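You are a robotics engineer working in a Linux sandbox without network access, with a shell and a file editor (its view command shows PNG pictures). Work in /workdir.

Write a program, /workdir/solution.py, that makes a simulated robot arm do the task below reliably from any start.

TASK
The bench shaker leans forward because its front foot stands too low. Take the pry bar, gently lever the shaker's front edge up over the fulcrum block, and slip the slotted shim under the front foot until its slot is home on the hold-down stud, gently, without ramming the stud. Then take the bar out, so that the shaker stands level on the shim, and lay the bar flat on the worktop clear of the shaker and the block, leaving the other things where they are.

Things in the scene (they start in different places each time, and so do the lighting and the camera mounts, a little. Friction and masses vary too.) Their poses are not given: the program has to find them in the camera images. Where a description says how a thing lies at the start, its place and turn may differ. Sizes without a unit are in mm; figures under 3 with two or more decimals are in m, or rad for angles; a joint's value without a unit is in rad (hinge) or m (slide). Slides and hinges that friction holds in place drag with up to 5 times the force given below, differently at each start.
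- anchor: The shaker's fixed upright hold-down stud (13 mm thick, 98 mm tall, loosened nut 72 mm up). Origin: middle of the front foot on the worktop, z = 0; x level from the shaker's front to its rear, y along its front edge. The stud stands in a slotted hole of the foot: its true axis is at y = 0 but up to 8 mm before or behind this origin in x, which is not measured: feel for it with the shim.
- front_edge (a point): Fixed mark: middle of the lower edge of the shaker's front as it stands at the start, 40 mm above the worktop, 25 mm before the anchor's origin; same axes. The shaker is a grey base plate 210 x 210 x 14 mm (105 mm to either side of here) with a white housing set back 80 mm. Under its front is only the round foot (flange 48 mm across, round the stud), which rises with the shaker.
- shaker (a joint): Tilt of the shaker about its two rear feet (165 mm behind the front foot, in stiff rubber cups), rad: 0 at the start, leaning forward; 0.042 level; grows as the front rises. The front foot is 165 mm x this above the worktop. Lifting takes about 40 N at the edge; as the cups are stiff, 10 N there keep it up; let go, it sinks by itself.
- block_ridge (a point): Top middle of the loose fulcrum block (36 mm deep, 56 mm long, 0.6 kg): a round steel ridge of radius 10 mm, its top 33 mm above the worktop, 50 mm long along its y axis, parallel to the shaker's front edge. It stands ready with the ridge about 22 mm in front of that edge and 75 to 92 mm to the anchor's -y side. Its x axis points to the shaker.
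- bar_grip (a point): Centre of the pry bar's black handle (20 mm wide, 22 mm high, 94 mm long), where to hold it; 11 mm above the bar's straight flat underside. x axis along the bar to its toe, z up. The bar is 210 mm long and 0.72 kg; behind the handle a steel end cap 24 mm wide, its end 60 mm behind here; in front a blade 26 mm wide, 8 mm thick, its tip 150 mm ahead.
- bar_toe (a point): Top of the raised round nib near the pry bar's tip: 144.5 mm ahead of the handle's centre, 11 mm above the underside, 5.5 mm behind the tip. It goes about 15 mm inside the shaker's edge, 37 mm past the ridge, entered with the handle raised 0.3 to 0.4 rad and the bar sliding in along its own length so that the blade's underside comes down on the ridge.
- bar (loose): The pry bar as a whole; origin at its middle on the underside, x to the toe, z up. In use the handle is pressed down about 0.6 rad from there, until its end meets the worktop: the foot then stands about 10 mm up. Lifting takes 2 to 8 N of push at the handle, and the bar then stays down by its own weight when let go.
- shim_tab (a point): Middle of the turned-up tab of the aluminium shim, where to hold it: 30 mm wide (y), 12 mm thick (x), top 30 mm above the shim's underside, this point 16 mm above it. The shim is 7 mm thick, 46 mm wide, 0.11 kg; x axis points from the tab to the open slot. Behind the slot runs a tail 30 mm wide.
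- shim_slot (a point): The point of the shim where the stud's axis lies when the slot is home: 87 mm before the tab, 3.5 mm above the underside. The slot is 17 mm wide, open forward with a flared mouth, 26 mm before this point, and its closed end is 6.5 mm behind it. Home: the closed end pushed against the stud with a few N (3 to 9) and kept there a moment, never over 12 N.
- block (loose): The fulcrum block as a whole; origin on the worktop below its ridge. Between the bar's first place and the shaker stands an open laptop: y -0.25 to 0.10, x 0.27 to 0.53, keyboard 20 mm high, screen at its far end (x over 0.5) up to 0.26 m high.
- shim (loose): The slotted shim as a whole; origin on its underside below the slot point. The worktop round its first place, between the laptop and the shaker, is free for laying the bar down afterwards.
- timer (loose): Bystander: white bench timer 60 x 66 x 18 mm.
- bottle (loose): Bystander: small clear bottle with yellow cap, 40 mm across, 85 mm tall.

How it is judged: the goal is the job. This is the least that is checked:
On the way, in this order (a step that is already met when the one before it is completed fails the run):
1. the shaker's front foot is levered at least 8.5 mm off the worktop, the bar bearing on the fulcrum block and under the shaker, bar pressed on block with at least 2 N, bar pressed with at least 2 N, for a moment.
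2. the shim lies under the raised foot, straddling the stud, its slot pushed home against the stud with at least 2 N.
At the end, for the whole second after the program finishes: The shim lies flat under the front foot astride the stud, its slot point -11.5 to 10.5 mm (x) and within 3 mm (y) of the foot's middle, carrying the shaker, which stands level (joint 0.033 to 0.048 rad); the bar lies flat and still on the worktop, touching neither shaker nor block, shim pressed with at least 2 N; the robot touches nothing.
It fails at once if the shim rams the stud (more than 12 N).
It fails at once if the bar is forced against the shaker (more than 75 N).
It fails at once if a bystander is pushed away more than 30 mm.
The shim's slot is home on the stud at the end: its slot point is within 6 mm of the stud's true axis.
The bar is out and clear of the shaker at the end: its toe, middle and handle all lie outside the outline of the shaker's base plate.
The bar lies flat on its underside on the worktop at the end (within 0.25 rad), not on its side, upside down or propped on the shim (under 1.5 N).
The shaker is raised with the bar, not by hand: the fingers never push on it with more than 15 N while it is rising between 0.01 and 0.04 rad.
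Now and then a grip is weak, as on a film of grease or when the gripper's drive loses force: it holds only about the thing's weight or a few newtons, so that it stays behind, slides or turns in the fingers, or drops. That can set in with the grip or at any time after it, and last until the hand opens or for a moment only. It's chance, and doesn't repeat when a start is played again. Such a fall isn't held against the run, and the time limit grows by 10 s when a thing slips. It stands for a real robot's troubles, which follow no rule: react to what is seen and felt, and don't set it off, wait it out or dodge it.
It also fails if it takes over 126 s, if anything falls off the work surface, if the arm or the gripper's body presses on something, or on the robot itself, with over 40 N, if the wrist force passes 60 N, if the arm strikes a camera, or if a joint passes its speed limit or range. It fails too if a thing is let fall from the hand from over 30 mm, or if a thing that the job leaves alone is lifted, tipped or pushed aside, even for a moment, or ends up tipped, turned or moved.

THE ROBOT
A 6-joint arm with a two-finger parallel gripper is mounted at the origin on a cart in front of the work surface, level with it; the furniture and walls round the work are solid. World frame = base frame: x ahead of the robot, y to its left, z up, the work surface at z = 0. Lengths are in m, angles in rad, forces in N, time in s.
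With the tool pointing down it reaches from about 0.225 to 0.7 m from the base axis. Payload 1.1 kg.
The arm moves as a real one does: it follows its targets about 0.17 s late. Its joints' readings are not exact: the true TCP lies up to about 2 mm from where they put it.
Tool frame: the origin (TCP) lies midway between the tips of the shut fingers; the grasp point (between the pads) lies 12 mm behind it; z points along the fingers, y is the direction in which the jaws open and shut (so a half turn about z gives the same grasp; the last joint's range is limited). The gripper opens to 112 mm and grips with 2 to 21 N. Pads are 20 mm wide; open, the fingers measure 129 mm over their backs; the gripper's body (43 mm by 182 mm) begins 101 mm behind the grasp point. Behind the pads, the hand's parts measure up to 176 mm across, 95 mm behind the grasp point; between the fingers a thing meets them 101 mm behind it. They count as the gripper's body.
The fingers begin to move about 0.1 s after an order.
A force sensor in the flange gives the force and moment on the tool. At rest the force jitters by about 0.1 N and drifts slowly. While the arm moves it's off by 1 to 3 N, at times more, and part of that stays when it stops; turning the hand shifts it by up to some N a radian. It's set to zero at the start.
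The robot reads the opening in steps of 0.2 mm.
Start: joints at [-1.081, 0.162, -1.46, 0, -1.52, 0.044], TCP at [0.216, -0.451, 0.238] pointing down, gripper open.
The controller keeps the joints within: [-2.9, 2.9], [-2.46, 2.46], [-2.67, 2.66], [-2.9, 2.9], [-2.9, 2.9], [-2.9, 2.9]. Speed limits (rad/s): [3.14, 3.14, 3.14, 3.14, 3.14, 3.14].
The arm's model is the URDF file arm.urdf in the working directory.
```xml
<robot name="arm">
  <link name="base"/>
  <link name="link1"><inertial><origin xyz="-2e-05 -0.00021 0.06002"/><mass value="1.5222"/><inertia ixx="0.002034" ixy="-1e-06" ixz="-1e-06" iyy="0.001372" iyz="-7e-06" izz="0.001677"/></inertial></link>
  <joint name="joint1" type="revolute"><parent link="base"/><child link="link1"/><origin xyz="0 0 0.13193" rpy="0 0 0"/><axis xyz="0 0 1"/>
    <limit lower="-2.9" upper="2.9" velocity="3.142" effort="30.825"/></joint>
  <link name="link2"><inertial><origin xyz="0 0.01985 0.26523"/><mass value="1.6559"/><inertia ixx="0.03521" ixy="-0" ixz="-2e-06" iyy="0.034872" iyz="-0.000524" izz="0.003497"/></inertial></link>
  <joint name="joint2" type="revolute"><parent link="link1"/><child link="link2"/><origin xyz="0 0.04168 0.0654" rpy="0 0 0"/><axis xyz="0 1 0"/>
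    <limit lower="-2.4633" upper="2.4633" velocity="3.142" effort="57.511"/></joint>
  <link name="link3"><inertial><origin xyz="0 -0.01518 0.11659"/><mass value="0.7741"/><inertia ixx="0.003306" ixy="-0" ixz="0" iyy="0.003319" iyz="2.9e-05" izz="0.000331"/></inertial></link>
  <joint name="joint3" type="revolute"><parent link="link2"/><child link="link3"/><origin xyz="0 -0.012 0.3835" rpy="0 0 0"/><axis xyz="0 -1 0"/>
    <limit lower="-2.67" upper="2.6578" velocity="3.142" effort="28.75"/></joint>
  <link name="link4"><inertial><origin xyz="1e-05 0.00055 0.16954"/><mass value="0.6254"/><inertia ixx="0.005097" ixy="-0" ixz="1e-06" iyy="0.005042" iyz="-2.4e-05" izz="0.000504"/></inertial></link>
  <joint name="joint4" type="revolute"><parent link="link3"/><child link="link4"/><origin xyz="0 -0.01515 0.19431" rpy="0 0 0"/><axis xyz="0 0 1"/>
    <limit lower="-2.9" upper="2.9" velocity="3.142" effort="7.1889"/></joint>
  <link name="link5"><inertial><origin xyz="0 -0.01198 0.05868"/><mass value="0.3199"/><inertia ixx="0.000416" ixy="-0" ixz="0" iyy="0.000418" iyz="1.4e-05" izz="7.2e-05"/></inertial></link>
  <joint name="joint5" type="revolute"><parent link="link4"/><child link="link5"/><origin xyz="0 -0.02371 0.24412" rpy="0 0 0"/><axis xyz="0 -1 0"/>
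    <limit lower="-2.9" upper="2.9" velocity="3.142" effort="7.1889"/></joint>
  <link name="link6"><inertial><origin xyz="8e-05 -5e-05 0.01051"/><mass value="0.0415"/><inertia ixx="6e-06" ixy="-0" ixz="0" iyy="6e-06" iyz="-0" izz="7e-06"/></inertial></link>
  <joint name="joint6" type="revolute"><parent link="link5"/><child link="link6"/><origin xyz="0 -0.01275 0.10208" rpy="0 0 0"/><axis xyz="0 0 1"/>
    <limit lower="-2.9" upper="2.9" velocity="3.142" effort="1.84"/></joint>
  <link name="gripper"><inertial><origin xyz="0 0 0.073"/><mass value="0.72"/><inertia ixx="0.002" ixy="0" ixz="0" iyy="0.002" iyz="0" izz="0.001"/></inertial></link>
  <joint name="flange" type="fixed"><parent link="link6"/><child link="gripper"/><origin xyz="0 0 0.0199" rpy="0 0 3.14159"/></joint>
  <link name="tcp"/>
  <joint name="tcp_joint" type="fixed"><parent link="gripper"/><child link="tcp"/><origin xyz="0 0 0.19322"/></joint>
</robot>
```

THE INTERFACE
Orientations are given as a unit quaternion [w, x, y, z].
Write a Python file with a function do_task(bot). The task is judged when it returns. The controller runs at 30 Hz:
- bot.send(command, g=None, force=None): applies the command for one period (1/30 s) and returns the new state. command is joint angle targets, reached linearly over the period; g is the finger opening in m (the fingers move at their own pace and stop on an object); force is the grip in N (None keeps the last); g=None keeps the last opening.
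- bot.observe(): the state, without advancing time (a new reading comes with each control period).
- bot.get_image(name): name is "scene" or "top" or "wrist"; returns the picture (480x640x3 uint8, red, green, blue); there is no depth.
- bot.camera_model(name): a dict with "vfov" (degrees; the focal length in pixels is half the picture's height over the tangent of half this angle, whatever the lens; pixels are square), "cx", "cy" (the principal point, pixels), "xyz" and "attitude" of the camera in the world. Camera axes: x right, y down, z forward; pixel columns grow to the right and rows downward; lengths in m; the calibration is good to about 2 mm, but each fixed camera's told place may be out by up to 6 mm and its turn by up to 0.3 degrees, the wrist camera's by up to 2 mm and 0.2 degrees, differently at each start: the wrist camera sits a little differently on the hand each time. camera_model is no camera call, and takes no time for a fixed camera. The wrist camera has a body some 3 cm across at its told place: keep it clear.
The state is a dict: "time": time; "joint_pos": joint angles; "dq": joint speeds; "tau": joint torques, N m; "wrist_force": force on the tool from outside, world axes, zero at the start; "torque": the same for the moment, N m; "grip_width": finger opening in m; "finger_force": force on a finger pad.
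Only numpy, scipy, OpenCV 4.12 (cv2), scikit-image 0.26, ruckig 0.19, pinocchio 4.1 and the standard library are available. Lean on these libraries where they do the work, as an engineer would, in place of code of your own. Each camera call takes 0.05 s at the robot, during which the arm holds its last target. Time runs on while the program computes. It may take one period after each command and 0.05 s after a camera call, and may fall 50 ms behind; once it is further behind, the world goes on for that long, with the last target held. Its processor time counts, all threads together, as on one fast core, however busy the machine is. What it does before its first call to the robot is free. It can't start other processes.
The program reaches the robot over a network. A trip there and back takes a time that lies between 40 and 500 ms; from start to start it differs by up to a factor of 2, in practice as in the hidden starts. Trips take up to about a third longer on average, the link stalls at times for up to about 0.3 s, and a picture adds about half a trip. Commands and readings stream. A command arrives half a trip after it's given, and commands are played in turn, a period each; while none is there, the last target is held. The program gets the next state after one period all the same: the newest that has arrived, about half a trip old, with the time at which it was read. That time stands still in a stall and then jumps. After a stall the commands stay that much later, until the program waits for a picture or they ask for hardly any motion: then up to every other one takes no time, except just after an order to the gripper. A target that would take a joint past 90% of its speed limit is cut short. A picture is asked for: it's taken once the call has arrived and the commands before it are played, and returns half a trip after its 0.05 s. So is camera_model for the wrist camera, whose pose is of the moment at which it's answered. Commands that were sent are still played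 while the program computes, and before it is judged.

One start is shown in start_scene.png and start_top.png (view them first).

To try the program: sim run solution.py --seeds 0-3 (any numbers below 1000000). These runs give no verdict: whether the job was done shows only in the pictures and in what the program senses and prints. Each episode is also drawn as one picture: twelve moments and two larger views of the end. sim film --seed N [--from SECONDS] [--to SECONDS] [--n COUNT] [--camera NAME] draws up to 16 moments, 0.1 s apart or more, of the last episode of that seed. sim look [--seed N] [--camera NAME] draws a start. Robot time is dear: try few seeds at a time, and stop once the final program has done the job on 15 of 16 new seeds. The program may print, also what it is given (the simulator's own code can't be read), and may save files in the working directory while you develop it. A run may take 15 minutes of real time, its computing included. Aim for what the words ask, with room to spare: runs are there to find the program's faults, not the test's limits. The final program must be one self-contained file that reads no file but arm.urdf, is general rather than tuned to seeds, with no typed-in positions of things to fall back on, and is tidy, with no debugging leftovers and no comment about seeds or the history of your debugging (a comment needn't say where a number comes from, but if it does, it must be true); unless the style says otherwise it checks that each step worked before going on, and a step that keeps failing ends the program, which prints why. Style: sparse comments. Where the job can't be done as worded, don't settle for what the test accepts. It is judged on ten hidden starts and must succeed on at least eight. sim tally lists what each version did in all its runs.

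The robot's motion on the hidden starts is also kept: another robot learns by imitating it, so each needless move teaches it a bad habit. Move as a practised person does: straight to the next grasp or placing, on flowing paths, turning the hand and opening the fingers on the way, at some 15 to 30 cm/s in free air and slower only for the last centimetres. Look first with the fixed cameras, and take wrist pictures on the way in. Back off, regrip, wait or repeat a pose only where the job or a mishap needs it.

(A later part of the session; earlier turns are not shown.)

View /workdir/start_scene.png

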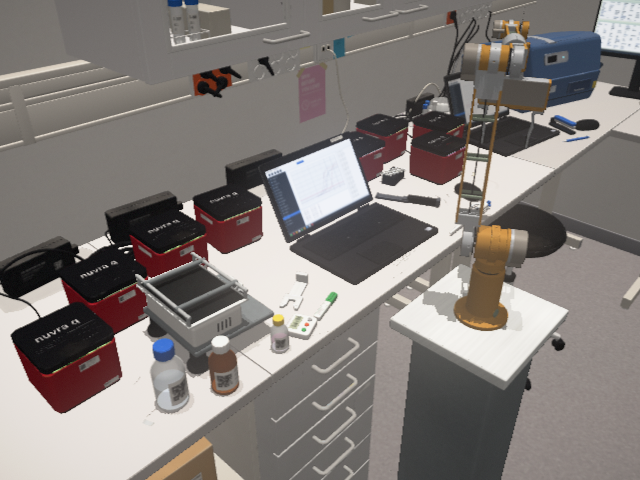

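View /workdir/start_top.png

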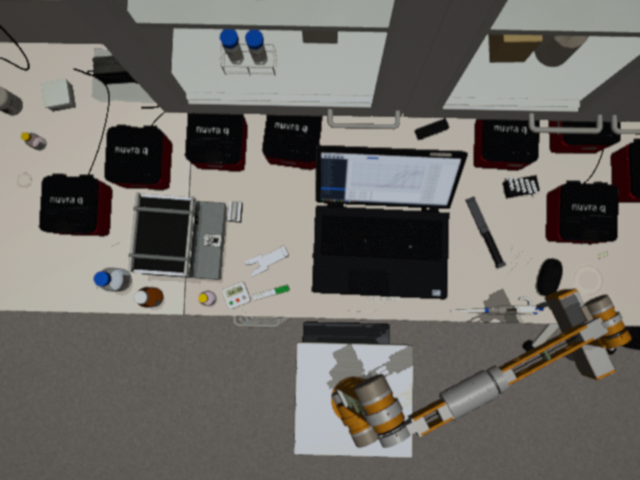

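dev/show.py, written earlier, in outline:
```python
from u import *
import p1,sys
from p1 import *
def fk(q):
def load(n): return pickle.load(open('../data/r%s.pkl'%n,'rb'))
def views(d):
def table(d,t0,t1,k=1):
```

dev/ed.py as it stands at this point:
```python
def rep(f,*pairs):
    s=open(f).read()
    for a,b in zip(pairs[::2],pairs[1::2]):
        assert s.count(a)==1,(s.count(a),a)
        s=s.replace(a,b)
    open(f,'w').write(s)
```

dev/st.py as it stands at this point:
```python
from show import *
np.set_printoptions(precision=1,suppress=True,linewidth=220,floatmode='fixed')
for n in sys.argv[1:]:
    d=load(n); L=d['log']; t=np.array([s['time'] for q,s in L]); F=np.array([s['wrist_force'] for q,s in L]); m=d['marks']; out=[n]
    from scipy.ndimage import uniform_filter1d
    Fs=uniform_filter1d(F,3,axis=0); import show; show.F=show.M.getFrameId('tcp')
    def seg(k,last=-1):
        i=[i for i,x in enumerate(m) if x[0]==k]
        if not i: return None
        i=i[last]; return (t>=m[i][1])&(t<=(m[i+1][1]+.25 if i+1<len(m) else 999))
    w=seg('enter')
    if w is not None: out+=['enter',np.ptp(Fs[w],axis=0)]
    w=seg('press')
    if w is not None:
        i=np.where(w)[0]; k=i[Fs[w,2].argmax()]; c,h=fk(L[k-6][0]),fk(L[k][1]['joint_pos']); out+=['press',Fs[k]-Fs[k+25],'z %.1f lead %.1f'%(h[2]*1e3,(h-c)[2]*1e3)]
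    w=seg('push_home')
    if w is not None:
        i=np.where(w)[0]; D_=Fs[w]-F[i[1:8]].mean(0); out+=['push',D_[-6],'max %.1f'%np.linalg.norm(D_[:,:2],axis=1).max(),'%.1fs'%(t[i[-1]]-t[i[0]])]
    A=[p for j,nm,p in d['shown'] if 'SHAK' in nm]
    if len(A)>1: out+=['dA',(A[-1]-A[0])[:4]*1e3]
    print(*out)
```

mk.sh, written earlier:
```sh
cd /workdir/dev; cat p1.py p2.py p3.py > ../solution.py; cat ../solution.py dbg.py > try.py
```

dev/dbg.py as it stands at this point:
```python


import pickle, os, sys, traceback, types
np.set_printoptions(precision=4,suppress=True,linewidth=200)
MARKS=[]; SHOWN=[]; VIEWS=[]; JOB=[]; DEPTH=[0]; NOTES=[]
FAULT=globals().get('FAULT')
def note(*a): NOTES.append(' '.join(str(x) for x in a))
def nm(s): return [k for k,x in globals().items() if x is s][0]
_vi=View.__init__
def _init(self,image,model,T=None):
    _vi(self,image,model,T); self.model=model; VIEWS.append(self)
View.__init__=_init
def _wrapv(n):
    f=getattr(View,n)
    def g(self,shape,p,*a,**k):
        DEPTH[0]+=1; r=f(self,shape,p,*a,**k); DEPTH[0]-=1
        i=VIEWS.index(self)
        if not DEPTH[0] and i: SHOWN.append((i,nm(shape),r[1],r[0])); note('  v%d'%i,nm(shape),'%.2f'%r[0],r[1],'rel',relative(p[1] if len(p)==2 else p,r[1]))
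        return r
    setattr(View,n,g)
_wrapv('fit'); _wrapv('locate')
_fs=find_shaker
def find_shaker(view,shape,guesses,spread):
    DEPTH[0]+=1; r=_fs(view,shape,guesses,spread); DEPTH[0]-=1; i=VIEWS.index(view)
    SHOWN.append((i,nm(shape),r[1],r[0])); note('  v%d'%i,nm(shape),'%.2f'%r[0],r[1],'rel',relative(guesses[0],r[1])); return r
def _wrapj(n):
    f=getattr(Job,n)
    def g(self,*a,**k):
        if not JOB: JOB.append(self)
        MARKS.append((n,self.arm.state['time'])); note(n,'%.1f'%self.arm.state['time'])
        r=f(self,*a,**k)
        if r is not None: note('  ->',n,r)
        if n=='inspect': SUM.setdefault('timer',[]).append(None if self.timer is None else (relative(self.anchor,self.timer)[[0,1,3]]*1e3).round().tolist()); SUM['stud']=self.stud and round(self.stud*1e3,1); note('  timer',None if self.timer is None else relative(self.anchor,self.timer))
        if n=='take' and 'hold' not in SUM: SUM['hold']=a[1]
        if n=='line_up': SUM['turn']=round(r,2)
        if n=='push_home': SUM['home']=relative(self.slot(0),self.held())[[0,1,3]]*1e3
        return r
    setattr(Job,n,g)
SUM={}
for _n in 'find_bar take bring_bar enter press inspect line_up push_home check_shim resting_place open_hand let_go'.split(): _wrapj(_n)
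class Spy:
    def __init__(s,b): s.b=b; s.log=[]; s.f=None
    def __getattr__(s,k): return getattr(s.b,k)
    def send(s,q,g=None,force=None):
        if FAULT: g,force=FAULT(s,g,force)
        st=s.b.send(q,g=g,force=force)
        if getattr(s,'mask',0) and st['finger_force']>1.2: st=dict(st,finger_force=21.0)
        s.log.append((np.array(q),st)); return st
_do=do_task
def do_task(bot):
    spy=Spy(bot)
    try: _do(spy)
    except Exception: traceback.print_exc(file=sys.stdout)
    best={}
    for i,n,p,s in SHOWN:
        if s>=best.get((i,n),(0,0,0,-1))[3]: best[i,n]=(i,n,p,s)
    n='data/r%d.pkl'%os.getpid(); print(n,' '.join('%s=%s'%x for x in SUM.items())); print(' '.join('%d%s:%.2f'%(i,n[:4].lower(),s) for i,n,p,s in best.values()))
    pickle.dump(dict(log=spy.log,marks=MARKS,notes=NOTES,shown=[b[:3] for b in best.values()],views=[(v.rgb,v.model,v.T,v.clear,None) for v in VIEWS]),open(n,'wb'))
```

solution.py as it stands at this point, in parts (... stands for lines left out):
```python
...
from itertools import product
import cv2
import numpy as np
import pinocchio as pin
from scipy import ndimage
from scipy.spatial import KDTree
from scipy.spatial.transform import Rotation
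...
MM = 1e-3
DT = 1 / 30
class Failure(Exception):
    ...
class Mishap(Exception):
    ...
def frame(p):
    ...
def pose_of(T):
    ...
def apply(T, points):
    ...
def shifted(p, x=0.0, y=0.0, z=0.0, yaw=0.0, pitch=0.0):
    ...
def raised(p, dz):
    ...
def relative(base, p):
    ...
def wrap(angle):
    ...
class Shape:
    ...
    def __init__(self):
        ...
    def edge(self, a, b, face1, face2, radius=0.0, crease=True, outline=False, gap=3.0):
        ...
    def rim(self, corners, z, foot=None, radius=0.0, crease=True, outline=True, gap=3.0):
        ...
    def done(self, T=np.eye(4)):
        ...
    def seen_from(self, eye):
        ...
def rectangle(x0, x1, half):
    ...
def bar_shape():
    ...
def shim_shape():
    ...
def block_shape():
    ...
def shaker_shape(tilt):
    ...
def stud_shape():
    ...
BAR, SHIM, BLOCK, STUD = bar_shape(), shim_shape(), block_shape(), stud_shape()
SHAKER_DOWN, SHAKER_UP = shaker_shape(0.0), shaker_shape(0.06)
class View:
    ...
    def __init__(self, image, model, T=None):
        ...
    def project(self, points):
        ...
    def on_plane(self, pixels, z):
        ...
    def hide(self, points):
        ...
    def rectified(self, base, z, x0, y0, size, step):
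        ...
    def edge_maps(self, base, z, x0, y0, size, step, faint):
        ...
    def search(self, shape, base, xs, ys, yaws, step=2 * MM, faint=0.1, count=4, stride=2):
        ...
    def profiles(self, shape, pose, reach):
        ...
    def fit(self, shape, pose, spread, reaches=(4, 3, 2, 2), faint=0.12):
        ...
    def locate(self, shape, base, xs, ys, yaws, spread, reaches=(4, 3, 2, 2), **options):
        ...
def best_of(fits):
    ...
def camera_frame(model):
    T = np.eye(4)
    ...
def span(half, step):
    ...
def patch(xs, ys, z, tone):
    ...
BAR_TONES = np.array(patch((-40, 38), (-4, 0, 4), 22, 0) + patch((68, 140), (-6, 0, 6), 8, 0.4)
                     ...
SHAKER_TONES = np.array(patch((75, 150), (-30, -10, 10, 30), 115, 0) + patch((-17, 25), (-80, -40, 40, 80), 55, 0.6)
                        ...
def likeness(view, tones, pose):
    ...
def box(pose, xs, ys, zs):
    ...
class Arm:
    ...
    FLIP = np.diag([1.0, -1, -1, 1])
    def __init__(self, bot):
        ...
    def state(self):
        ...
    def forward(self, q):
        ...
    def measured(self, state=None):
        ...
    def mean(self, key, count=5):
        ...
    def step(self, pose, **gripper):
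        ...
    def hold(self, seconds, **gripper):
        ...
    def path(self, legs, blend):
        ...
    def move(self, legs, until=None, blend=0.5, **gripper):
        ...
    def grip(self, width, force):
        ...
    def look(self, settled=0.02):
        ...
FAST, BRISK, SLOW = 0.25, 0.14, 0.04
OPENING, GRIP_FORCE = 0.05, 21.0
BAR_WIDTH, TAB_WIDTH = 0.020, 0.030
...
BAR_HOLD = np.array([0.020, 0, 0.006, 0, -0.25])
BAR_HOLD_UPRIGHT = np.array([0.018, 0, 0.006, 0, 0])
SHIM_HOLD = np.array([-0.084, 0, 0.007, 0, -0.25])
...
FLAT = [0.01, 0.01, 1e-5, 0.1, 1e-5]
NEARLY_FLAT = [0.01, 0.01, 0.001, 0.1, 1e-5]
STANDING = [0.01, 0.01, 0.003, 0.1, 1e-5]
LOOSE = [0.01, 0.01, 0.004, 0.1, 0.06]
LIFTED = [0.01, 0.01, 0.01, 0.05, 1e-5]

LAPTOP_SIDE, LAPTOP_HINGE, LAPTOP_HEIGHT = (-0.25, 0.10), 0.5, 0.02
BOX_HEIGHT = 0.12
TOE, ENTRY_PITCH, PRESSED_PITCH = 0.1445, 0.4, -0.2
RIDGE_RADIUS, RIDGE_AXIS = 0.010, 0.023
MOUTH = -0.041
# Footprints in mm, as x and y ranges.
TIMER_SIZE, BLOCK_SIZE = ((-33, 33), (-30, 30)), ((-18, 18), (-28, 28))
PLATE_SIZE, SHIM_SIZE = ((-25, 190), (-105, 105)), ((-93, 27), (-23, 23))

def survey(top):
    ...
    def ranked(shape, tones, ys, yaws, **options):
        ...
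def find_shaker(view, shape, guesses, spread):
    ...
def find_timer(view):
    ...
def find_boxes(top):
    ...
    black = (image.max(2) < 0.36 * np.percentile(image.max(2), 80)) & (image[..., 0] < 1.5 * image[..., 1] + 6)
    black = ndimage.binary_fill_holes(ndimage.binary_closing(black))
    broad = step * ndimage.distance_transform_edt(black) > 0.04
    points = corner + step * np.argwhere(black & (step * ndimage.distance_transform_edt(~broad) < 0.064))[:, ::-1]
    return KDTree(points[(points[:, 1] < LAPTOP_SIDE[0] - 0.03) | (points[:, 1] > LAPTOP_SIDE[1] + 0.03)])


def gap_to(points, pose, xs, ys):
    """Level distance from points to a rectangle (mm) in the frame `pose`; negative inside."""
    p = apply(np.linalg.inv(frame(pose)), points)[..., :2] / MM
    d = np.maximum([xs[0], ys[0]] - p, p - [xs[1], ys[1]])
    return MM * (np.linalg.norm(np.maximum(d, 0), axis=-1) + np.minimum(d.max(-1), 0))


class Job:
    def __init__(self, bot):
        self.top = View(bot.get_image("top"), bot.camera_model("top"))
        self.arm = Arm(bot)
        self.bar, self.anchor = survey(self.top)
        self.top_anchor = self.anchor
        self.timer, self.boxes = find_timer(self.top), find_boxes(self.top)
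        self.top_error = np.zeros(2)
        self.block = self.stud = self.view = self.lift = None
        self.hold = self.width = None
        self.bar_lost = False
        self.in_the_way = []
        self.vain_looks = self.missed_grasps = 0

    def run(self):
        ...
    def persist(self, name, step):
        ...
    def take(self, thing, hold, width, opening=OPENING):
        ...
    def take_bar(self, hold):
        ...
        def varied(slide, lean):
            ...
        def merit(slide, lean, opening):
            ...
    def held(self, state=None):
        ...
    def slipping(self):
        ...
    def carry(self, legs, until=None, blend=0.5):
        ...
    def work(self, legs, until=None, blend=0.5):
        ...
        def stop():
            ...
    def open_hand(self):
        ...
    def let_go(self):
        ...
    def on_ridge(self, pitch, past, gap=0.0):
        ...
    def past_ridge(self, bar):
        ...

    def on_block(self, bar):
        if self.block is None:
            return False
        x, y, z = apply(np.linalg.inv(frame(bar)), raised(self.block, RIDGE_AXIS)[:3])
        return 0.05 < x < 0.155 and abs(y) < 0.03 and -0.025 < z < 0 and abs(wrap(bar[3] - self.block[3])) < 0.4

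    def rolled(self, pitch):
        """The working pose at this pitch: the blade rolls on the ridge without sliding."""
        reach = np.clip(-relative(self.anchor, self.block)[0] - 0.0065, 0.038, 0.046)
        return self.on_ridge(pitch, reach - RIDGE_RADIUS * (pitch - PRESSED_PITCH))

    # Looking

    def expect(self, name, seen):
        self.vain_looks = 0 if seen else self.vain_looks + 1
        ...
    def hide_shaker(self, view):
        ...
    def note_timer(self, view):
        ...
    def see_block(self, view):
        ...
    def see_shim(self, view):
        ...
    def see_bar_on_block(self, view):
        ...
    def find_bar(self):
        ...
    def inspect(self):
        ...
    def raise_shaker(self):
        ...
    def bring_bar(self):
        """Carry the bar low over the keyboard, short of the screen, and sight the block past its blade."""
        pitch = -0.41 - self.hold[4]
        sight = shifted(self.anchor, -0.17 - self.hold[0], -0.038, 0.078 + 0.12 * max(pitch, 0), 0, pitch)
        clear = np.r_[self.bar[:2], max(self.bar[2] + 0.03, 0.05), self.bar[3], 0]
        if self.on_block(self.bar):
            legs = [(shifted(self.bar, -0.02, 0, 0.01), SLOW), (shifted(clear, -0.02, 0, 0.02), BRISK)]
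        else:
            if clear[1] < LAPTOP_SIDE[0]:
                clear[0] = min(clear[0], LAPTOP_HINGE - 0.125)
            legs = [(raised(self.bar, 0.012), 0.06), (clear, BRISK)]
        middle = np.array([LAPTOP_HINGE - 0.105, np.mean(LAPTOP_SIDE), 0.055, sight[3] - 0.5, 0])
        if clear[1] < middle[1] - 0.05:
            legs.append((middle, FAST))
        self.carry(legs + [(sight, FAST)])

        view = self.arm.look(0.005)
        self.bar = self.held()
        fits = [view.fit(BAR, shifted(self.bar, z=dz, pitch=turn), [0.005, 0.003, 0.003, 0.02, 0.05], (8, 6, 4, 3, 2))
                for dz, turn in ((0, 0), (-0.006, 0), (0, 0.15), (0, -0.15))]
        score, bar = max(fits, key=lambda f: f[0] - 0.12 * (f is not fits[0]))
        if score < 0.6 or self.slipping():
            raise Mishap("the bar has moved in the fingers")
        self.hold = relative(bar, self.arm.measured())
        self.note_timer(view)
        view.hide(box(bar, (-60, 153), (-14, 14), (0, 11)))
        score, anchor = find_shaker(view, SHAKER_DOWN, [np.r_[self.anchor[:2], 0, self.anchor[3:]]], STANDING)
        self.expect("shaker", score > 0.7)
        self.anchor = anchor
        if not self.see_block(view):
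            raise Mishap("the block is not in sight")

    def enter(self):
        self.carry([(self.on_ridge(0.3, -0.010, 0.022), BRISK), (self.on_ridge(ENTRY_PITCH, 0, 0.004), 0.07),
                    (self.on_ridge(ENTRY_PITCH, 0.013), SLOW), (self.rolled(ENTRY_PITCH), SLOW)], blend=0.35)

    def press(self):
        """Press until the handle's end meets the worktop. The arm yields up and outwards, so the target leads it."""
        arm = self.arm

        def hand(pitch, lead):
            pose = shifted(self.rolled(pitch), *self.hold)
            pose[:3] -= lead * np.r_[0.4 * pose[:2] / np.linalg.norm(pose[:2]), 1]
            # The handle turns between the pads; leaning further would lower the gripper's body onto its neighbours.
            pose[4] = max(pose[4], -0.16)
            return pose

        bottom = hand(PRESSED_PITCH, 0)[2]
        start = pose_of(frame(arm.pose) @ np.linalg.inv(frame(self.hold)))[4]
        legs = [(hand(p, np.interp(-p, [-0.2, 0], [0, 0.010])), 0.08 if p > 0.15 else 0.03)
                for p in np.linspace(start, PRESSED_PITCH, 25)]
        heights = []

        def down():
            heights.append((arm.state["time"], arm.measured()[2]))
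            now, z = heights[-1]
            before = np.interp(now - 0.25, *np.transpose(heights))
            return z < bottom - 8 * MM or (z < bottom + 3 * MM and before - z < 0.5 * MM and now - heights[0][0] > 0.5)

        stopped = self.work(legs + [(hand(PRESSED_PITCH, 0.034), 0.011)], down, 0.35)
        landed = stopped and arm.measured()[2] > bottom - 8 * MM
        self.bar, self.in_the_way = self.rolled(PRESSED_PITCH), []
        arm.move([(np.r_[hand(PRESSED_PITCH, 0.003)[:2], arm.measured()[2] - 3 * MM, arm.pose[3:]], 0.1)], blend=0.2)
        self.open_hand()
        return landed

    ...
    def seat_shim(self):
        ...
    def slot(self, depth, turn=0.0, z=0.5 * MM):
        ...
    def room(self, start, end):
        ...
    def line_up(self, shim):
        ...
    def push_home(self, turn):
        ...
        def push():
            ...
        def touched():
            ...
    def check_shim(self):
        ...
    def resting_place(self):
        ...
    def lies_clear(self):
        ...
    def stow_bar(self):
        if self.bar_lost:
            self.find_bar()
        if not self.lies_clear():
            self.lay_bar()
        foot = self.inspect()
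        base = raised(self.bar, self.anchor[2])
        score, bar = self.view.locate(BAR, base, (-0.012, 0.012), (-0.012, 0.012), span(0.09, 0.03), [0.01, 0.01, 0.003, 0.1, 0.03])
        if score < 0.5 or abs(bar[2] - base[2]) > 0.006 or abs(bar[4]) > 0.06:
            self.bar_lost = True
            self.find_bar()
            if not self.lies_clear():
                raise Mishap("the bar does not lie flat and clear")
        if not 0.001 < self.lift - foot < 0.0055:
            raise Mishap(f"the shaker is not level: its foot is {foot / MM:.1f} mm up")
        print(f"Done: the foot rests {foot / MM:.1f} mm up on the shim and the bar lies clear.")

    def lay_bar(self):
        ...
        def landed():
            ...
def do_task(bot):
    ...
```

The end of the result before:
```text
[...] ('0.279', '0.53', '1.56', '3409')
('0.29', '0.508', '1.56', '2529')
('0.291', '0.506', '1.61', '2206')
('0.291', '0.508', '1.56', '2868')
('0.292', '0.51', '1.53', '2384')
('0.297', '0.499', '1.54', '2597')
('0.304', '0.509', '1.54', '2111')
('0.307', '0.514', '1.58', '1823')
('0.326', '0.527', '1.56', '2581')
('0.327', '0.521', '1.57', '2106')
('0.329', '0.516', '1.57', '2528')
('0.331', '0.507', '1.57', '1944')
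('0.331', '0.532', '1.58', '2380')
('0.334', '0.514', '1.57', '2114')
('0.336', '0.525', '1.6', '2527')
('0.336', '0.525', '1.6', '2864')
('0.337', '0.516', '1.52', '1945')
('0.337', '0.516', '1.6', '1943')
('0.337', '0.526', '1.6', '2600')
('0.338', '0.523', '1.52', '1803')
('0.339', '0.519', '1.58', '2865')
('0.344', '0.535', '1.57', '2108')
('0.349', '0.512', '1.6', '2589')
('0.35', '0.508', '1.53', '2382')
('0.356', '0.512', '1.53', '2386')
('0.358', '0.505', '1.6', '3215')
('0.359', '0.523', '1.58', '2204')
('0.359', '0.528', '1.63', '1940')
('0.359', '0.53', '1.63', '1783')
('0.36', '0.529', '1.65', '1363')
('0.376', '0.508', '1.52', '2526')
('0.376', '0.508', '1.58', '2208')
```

```bash
cd /workdir/dev; cat > t12.py <<'E'
from show import *
import glob
sys.path.insert(0,'..'); import solution as S
R=[];out=[]
for f in sorted(glob.glob('../data/r*.pkl'))[1:]:
    d=pickle.load(open(f,'rb')); V=views(d); top=V[0]
    B=[(j,p) for j,nm,p in d['shown'] if nm=='BLOCK']
    if not B: continue
    j,blk=B[0]; A=[p for k,nm,p in d['shown'] if nm=='SHAKER_DOWN'][0]
    _,a0=S.survey(top); _,b0=top.locate(S.BLOCK,a0,(-.056,-.038),(-.1,-.066),[0],S.FLAT,faint=.3)
    e=[]
    for v,b in((top,b0),(V[j],blk)):
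        im=v.rectified(b,.02,-.24,-.06,(140,160),.001)[0]**2-8; g=im.mean(2)
        prof=np.median(g[70:100] if v is top else g[110:150],0); k=np.argmax(np.convolve(prof,[1,1,0,-1,-1],'same')[3:-3]/(prof[3:-3]+20))+3; e.append(k-240)
        if v is not top: R.append((e[0],np.clip(im*1.3,0,255).astype(np.uint8)))
    out.append((e,f[9:13],np.round(blk[[0,1,3]],3),'lap %.3f'%(blk[1]+e[0]/1e3),np.round(relative(A,blk)[[0,1,3]]*1e3,1)))
for o in sorted(out,key=lambda o:-o[0][0]): print(*o)
R.sort(key=lambda r:-r[0]); save('../pics/c.png',cv2.resize(np.hstack([r[1] for r in R[:6]]),None,fx=2.2,fy=2.2))
E
python3 t12.py
```

View /workdir/pics/c.png

```text
[np.int64(-148), np.int64(-114)] 2526 [0.508 0.376 1.516] lap 0.228 [-44.  -78.9 -15.1]
[np.int64(-168), np.int64(-120)] 3409 [0.53  0.279 1.559] lap 0.111 [-46.6 -87.6 -15. ]
[np.int64(-175), np.int64(-169)] 2206 [0.506 0.291 1.609] lap 0.116 [-44.6 -79.1  -3.2]
[np.int64(-177), np.int64(-106)] 2384 [0.51  0.292 1.526] lap 0.115 [-46.8 -77.5 -36.9]
[np.int64(-181), np.int64(-180)] 2597 [0.499 0.297 1.536] lap 0.116 [-46.3 -74.9 -30.4]
[np.int64(-182), np.int64(-115)] 1823 [0.514 0.307 1.584] lap 0.125 [-42.5 -86.9  -2.9]
[np.int64(-182), np.int64(-115)] 2529 [0.508 0.29  1.559] lap 0.108 [-42.4 -69.9 -37.3]
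[np.int64(-182), np.int64(-115)] 2868 [0.508 0.291 1.56 ] lap 0.109 [-42.8 -77.9 -34.8]
[np.int64(-188), np.int64(-187)] 2111 [0.509 0.304 1.537] lap 0.116 [-46.2 -80.4  -6.8]
[np.int64(-198), np.int64(-117)] 2208 [0.508 0.376 1.576] lap 0.178 [-45.9 -80.6  31.8]
[np.int64(-212), np.int64(-206)] 2106 [0.521 0.327 1.574] lap 0.115 [-45.3 -84.8 -31.1]
[np.int64(-212), np.int64(-205)] 2581 [0.527 0.326 1.56 ] lap 0.114 [-43.5 -88.8  20.7]
[np.int64(-213), np.int64(-113)] 1944 [0.507 0.331 1.569] lap 0.118 [-45.4 -78.4  30.8]
[np.int64(-213), np.int64(-201)] 2527 [0.525 0.336 1.597] lap 0.123 [-46.9 -91.4  14.9]
[np.int64(-213), np.int64(-123)] 2528 [0.516 0.329 1.575] lap 0.116 [-40.9 -85.4  50.2]
[np.int64(-213), np.int64(-213)] 2864 [0.525 0.336 1.597] lap 0.123 [-47.  -91.5  14.4]
[np.int64(-216), np.int64(-173)] 2380 [0.532 0.331 1.584] lap 0.115 [-45.7 -85.   20.5]
[np.int64(-218), np.int64(-215)] 1803 [0.523 0.338 1.519] lap 0.120 [-45.3 -85.5 -37.8]
[np.int64(-221), np.int64(-121)] 1943 [0.516 0.337 1.604] lap 0.116 [-44.9 -84.2  19.4]
[np.int64(-222), np.int64(-125)] 2600 [0.526 0.337 1.601] lap 0.115 [-44.6 -81.5   4.2]
[np.int64(-223), np.int64(-117)] 1945 [0.516 0.337 1.515] lap 0.114 [-44.  -89.1 -20.4]
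[np.int64(-224), np.int64(-217)] 2865 [0.519 0.339 1.581] lap 0.115 [-44.5 -80.7  13.7]
[np.int64(-225), np.int64(-118)] 2589 [0.512 0.349 1.6  ] lap 0.124 [-44.6 -77.3  20.2]
[np.int64(-226), np.int64(-124)] 2114 [0.514 0.334 1.569] lap 0.108 [-42.9 -91.2  37.5]
[np.int64(-229), np.int64(-221)] 2108 [0.535 0.344 1.569] lap 0.115 [-43.3 -77.8 -36.7]
[np.int64(-235), np.int64(-115)] 2382 [0.508 0.35  1.527] lap 0.115 [-36.5 -82.9  56.9]
[np.int64(-237), np.int64(-184)] 1783 [0.53  0.359 1.63 ] lap 0.122 [-45.4 -78.    6.4]
[np.int64(-237), np.int64(-117)] 1940 [0.528 0.359 1.629] lap 0.122 [-45.2 -78.    6.6]
[np.int64(-237), np.int64(-121)] 2204 [0.523 0.359 1.582] lap 0.122 [-43.4 -81.6  28.1]
[np.int64(-237), np.int64(-121)] 2386 [0.512 0.356 1.531] lap 0.119 [-44.7 -81.5  -3.3]
[np.int64(-237), np.int64(-196)] 3215 [0.505 0.358 1.598] lap 0.121 [-45.1 -76.8  38.8]
```

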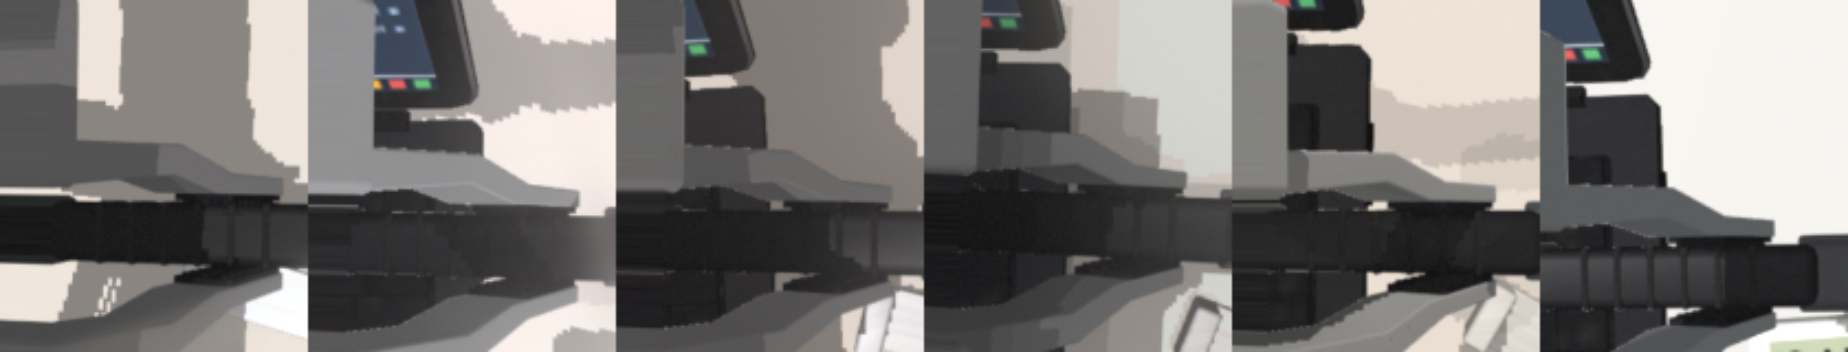

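```bash
cd /workdir/dev; python3 - <<'E'
from ed import rep
rep('p3.py',
'''def gap_to(points, pose, xs, ys):''','''def find_laptop_side(view):
    """The y of the laptop's side nearest the shaker, or None if it is out of view."""
    y0 = LAPTOP_SIDE[1] - 0.01
    image, clear = view.rectified(np.zeros(5), LAPTOP_HEIGHT, LAPTOP_HINGE - 0.13, y0, (150, 50), MM)
    tone = np.ma.median(np.ma.masked_where(clear == 0, image.mean(2)), 1)
    rise = (tone[2:] / tone[:-2]).filled(1)
    return y0 + MM * (rise.argmax() + 1) if rise.max() > 1.2 else None


def gap_to(points, pose, xs, ys):''',
'TOE, ENTRY_PITCH, PRESSED_PITCH = 0.1445, 0.4, -0.2','TOE, BUTT, DEEPEST = 0.1445, 0.060, 0.052\nENTRY_PITCH, PRESSED_PITCH = 0.4, -0.2',
'''        self.bar_lost = False
        self.in_the_way = []
''','''        self.bar_lost = False
        self.least_reach = 0.038
        self.in_the_way = []
''',
'''    def rolled(self, pitch):
        """The working pose at this pitch: the blade rolls on the ridge without sliding."""
        reach = np.clip(-relative(self.anchor, self.block)[0] - 0.0065, 0.038, 0.046)
        return self.on_ridge(pitch, reach - RIDGE_RADIUS''','''    def reach(self):
        """How far past the ridge the toe works."""
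        return np.clip(min(-relative(self.anchor, self.block)[0] - 0.0065, 0.046), self.least_reach, DEEPEST)

    def rolled(self, pitch):
        """The working pose at this pitch: the blade rolls on the ridge without sliding."""
        return self.on_ridge(pitch, self.reach() - RIDGE_RADIUS''',
'''            raise Mishap("the block is not in sight")
''','''            raise Mishap("the block is not in sight")
        side = find_laptop_side(view)
        if side is not None:
            # Go in deep enough for the handle's end to come down beside the laptop.
            self.least_reach = max(self.least_reach, TOE + BUTT + 0.005 - (self.block[1] - side))
''',
'''0.009):
''','''0.009):
            self.least_reach = self.reach() + 0.004
''',
'''            return z < bottom - 8 * MM or (z < bottom + 3 * MM and before - z < 0.5 * MM and now - heights[0][0] > 0.5)
''','''            stalled = z < bottom + 3 * MM and before - z < 0.5 * MM and now - heights[0][0] > 0.5
            return stalled or z < bottom - 8 * MM or arm.mean("wrist_force", 3)[2] > 34
''',
'landed = stopped and arm.measured()[2] > bottom - 8 * MM','landed = stopped and -8 * MM < arm.measured()[2] - bottom < 3 * MM')
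rep('dbg.py',"        if n=='line_up'","        if n=='enter': SUM['reach']=round(self.reach()*1e3,1)\n        if n=='line_up'")
E
sh mk.sh; python3 - <<'E'
from show import *
import glob
sys.path.insert(0,'..'); import solution as S
o=[]
for f in sorted(glob.glob('../data/r*.pkl'))[1:]:
    d=pickle.load(open(f,'rb')); V=views(d)
    B=[(j,p) for j,nm,p in d['shown'] if nm=='BLOCK']
    if B: s=S.find_laptop_side(V[B[0][0]]); o.append((round(float(B[0][1][1]),3),s and round(float(s),3)))
print(sorted(o,key=lambda x:x[0]))
E
cd ..; sim run dev/try.py --seeds 106 | tee /tmp/o | grep -v drawn; cd dev; p=$(grep -o 'data/r[0-9]*' /tmp/o | cut -c7-); python3 show.py $p; python3 st.py $p
```

View /workdir/pics/b.png

```text
[(0.279, 0.121), (0.29, 0.121), (0.291, 0.121), (0.291, 0.121), (0.292, 0.12), (0.297, 0.119), (0.304, 0.119), (0.307, 0.122), (0.326, None), (0.327, 0.123), (0.329, None), (0.331, None), (0.331, None), (0.334, None), (0.336, None), (0.336, None), (0.337, None), (0.337, None), (0.337, None), (0.338, 0.126), (0.339, None), (0.344, None), (0.349, None), (0.35, None), (0.356, None), (0.358, None), (0.359, None), (0.359, None), (0.359, None), (0.376, None), (0.376, None)]
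seed 106: ran (56.96 s, 1.33 s of it while the program computed)
  peaks (forces smoothed over 0.04 s; joint_speed as a share of its limit): {'wrist_N': 37.33, 'joint_speed': 0.5}
  printed:
    The foot is 14.9 mm up.
    33.5 s, seating the shim: the stud was not felt
    The shim is home, -0.6 mm from where the stud was expected, under 6.1 N.
    52.0 s, laying the bar down: the shaker is not level: its foot is 8.9 mm up
    53.1 s, laying the bar down: the shaker is not level: its foot is 9.0 mm up
    54.2 s, laying the bar down: the shaker is not level: its foot is 9.1 mm up
    55.4 s, laying the bar down: the shaker is not level: its foot is 9.0 mm up
    Stopped: laying the bar down keeps failing.
    data/r3524.pkl hold=[ 0.02   0.     0.006 -0.    -0.25 ] reach=50.9 timer=[[-137.0, 47.0, -2951.0], [-138.0, 47.0, -2951.0], [-135.0, 47.0, -2952.0], [-134.0, 47.0, -2951.0], [-134.0, 47.0, -2952.0], [-135.0, 47.0, -2952.0]] stud=11.0 turn=-0.85 home=[-0.4912 -0.4107  3.3448]
    1bar:0.92 2bar:0.89 2shak:0.96 2bloc:0.92 3shak:0.89 3stud:0.97 3shim:0.78 4shim:0.83 5shak:0.91 5stud:0.97 5shim:0.79 6bar:0.84 6shim:0.82 7shak:0.93 7stud:0.98 7bar:0.93 8shak:0.91 8stud:0.99 8bar:0.92 9shak:0.93 9stud:0.99 9bar:0.92 10shak:0.92 10stud:0.98 10bar:0.92
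1 run
find_bar 0.5
  v1 BAR 0.92 [ 0.4132 -0.3622  0.001   0.292  -0.    ] rel [ 0.0038 -0.003   0.001   0.0069 -0.    ]
take 2.9
bring_bar 5.0
  v2 BAR 0.87 [ 0.4812  0.1322  0.0769  1.5714 -0.1656] rel [-0.0009 -0.0011 -0.0008 -0.0039 -0.0066]
  v2 BAR 0.89 [ 0.4812  0.133   0.0736  1.5721 -0.1878] rel [-0.0006 -0.0012  0.0018 -0.0032 -0.0288]
  v2 BAR 0.77 [ 0.4815  0.1288  0.0808  1.5753 -0.0546] rel [-0.0041 -0.0014  0.003  -0.0001 -0.0456]
  v2 BAR 0.87 [ 0.4812  0.1326  0.0747  1.5719 -0.181 ] rel [-0.0012 -0.0012 -0.0028 -0.0033  0.128 ]
  v2 SHAKER_DOWN 0.96 [ 0.4425  0.325  -0.0013  1.574  -0.    ] rel [ 0.0015 -0.0013 -0.0013 -0.0018 -0.    ]
  v2 BLOCK 0.92 [ 0.5302  0.2786 -0.001   1.5586  0.    ] rel [-0.0467 -0.0875  0.0003 -0.0154  0.    ]
enter 8.9
press 11.4
open_hand 16.3
  -> press True
inspect 16.4
  v3 SHAKER_UP 0.89 [0.4439 0.3259 0.0042 1.5705 0.    ] rel [ 0.0009 -0.0014  0.0064 -0.0035  0.    ]
  v3 STUD 0.97 [ 0.4438  0.3339 -0.0013  1.5705  0.    ] rel [0.0081 0.0001 0.     0.     0.    ]
  -> inspect 0.014899339518032908
  timer [-0.1372  0.047   0.0013 -2.9509  0.    ]
  v3 SHIM 0.78 [ 0.3275  0.3219 -0.0013  2.2216  0.    ] rel [-0.004   0.1163  0.      0.6511 -0.    ]
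take 18.6
line_up 21.2
  v4 SHIM 0.83 [ 0.413   0.3049 -0.0007  0.7186  0.005 ] rel [ 0.0004 -0.0018  0.0004 -0.0024 -0.0004]
  -> line_up -0.8500000000000001
push_home 24.6
let_go 33.5
open_hand 33.5
inspect 34.6
  v5 SHAKER_UP 0.91 [0.4436 0.3263 0.0041 1.5708 0.    ] rel [0.0004 0.0003 0.0064 0.0003 0.    ]
  v5 STUD 0.97 [ 0.4434  0.3344 -0.0013  1.5708  0.    ] rel [0.0081 0.0001 0.     0.     0.    ]
  -> inspect 0.014873337098521257
  timer [-0.1376  0.0468  0.0013 -2.9512  0.    ]
  v5 SHIM 0.79 [ 0.4432  0.3337 -0.0013  1.5768  0.    ] rel [ 0.0075  0.0003 -0.      0.006  -0.    ]
take 36.0
push_home 38.4
open_hand 40.4
check_shim 40.5
  v6 BAR 0.84 [ 0.5314  0.1855  0.0138  1.5737 -0.1982] rel [ 0.0008 -0.0023  0.0007  0.0148  0.0018]
  v6 SHIM 0.82 [ 0.444   0.3325 -0.0016  1.5948  0.    ] rel [-0.0018 -0.0004 -0.0003  0.024  -0.    ]
resting_place 42.5
  -> resting_place [0.5296 0.2023 0.     0.6708 0.    ]
take 42.5
open_hand 49.3
inspect 49.5
  v7 SHAKER_UP 0.93 [ 0.4438  0.3233 -0.0026  1.5711  0.    ] rel [-0.0029 -0.0002 -0.0003  0.0003 -0.    ]
  v7 STUD 0.98 [ 0.4436  0.3343 -0.0013  1.5711  0.    ] rel [ 0.0109  0.0002  0.     -0.     -0.    ]
  -> inspect 0.008853845080336252
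  timer [-0.1346  0.047   0.0013 -2.9515  0.    ]
  v7 BAR 0.93 [ 0.5335  0.2026 -0.0035  0.688  -0.027 ] rel [ 0.0033 -0.0022 -0.0022  0.0172 -0.027 ]
let_go 52.0
inspect 52.0
  v8 SHAKER_UP 0.91 [ 0.4442  0.3226 -0.0024  1.5708 -0.    ] rel [-0.0008 -0.0004 -0.0001 -0.0003 -0.    ]
  v8 STUD 0.99 [ 0.444   0.3335 -0.0013  1.5708 -0.    ] rel [ 0.011   0.0002  0.     -0.     -0.    ]
  -> inspect 0.008985947014705467
  timer [-0.1339  0.0474  0.0013 -2.9512 -0.    ]
  v8 BAR 0.92 [ 0.5339  0.2016 -0.0034  0.6872 -0.027 ] rel [ 0.003  -0.0032 -0.0021  0.0164 -0.027 ]
let_go 53.1
inspect 53.1
  v9 SHAKER_UP 0.93 [ 0.4438  0.3232 -0.0023  1.5713 -0.    ] rel [ 0.0006  0.0004 -0.0001  0.0005 -0.    ]
  v9 STUD 0.99 [ 0.4435  0.3343 -0.0013  1.5713 -0.    ] rel [ 0.0111  0.0002  0.     -0.      0.    ]
  -> inspect 0.009052078148809097
  timer [-0.1345  0.047   0.0013 -2.9517 -0.    ]
  v9 BAR 0.92 [ 0.5336  0.2025 -0.0032  0.6877 -0.0255] rel [ 0.0033 -0.0023 -0.0019  0.0169 -0.0255]
let_go 54.2
inspect 54.2
  v10 SHAKER_UP 0.92 [ 0.4436  0.3235 -0.0023  1.5711 -0.    ] rel [ 0.0004  0.0002 -0.0001 -0.0002 -0.    ]
  v10 STUD 0.98 [ 0.4434  0.3346 -0.0013  1.5711 -0.    ] rel [0.011  0.0002 0.     0.     0.    ]
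  -> inspect 0.00904141584812115
  timer [-0.1348  0.0468  0.0013 -2.9515 -0.    ]
  v10 BAR 0.92 [ 0.5335  0.2028 -0.0034  0.6885 -0.0274] rel [ 0.0034 -0.002  -0.0021  0.0177 -0.0274]
let_go 55.4
3524 enter [1.7 2.1 3.2] press [-9.2 -4.5 36.0] z 20.1 lead 19.5 push [-1.3 -6.0  3.4] max 6.6 2.3s dA [ 1.1 -1.4 -1.1 -2.9]
```

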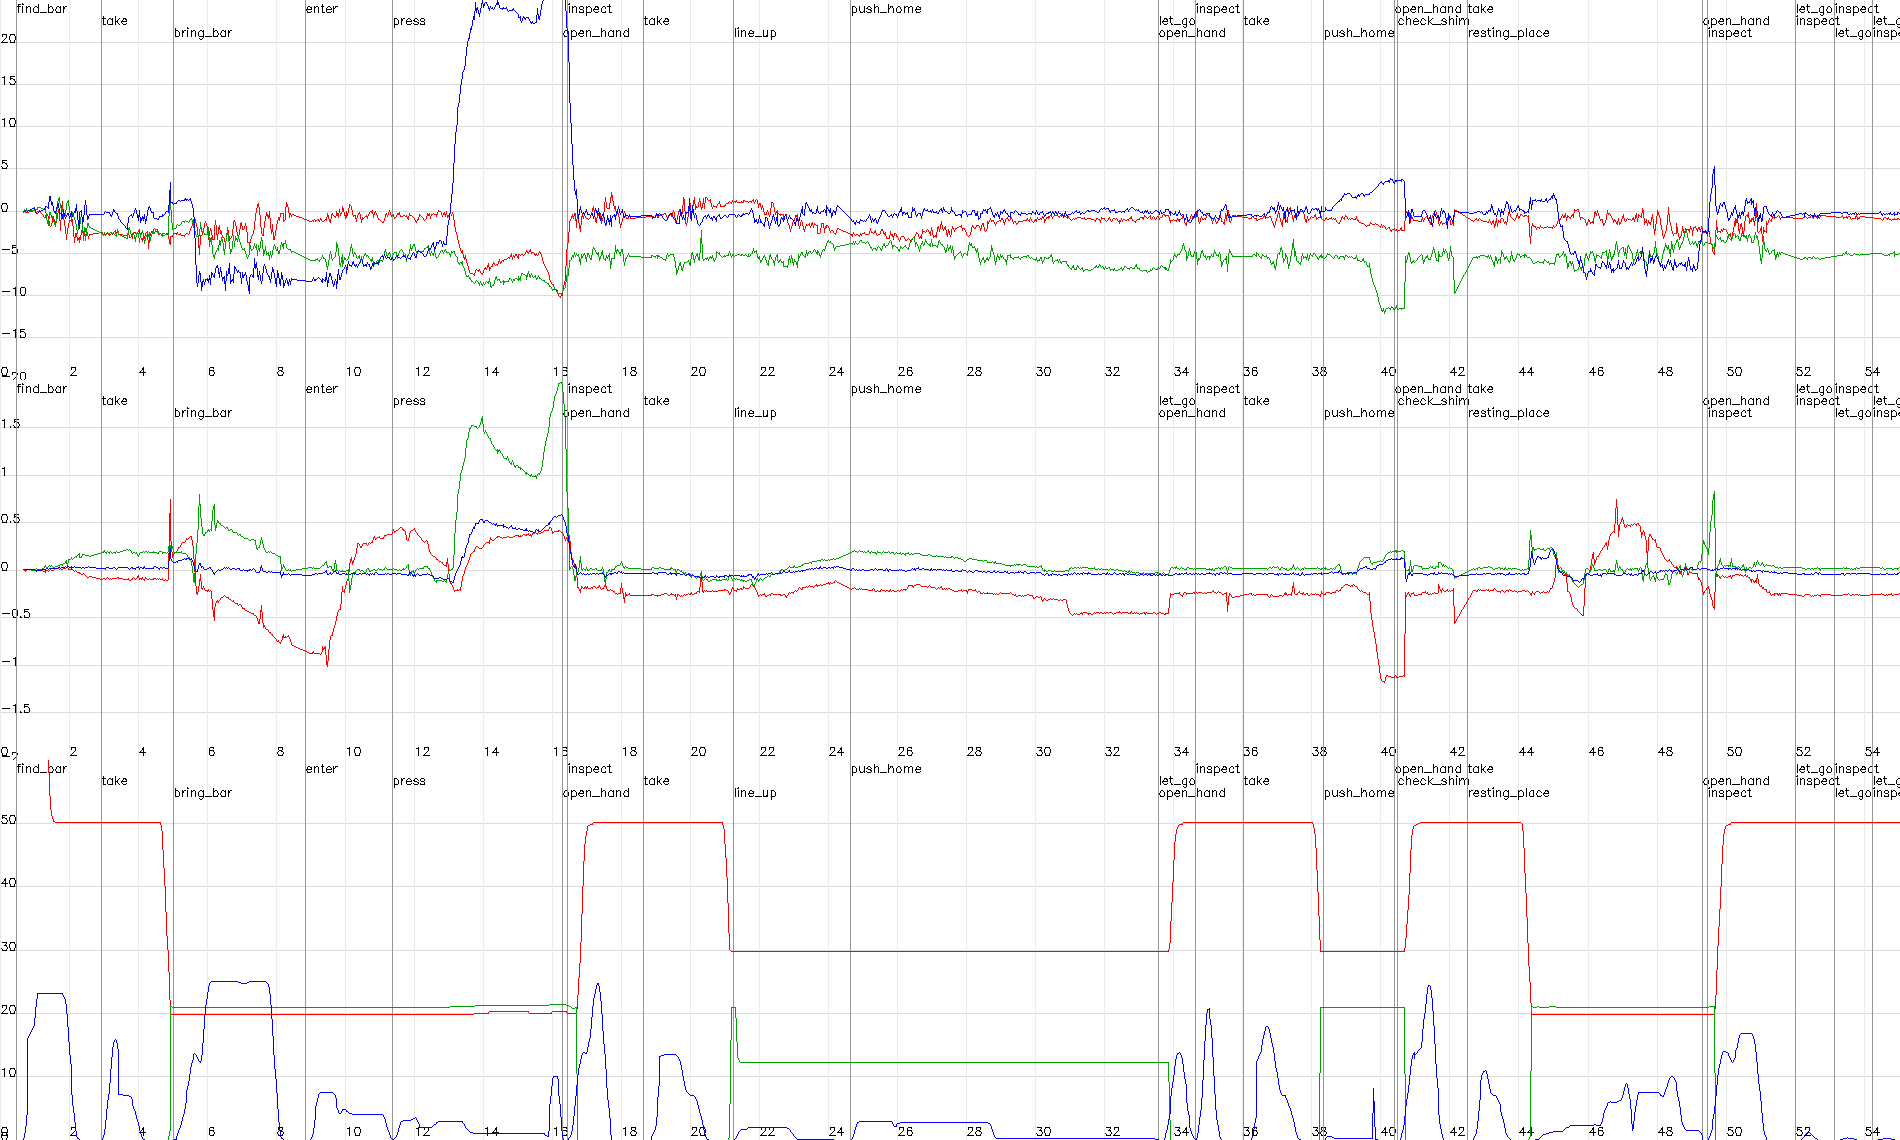

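```bash
cd /workdir/dev; python3 - <<'E'
from ed import rep
rep('p3.py','if not 0.001 < self.lift - foot < 0.0055:','if not 0.004 < foot < self.lift - 0.001:','[2] > 34','[2] > 36')
E
sh mk.sh; cd ..; sim run solution.py --seeds 108-111
```

```text
seed 108: ran (40.71 s, 0.71 s of it while the program computed)
  peaks (forces smoothed over 0.04 s; joint_speed as a share of its limit): {'wrist_N': 26.28, 'joint_speed': 0.38}
  printed:
    The foot is 10.7 mm up.
    The shim is home, -0.6 mm from where the stud was expected, under 5.5 N.
    Done: the foot rests 7.6 mm up on the shim and the bar lies clear.
seed 109: ran (10.67 s, 0.37 s of it while the program computed)
  peaks (forces smoothed over 0.04 s; joint_speed as a share of its limit): {'wrist_N': 7.49, 'joint_speed': 0.5}
  printed:
    3.3 s, raising the shaker: the bar is not in sight
    Stopped: a pose is out of the arm's reach.
seed 110: ran (49.62 s, 0.93 s of it while the program computed)
  peaks (forces smoothed over 0.04 s; joint_speed as a share of its limit): {'wrist_N': 24.2, 'joint_speed': 0.39}
  printed:
    5.7 s, raising the shaker: the grip gave way
    11.3 s, raising the shaker: the grip gave way
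    The foot is 10.3 mm up.
    The shim is home, -0.6 mm from where the stud was expected, under 5.5 N.
    Done: the foot rests 7.7 mm up on the shim and the bar lies clear.
seed 111: ran (37.79 s, 0.7 s of it while the program computed)
  peaks (forces smoothed over 0.04 s; joint_speed as a share of its limit): {'wrist_N': 25.16, 'joint_speed': 0.42}
  printed:
    The foot is 11.3 mm up.
    The shim is home, -1.7 mm from where the stud was expected, under 5.7 N.
    Done: the foot rests 7.9 mm up on the shim and the bar lies clear.
seed 108 drawn, picture: /workdir/pics/film_82_108.png
seed 109 drawn, picture: /workdir/pics/film_82_109.png
seed 110 drawn, picture: /workdir/pics/film_82_110.png
seed 111 drawn, picture: /workdir/pics/film_82_111.png
4 run
```

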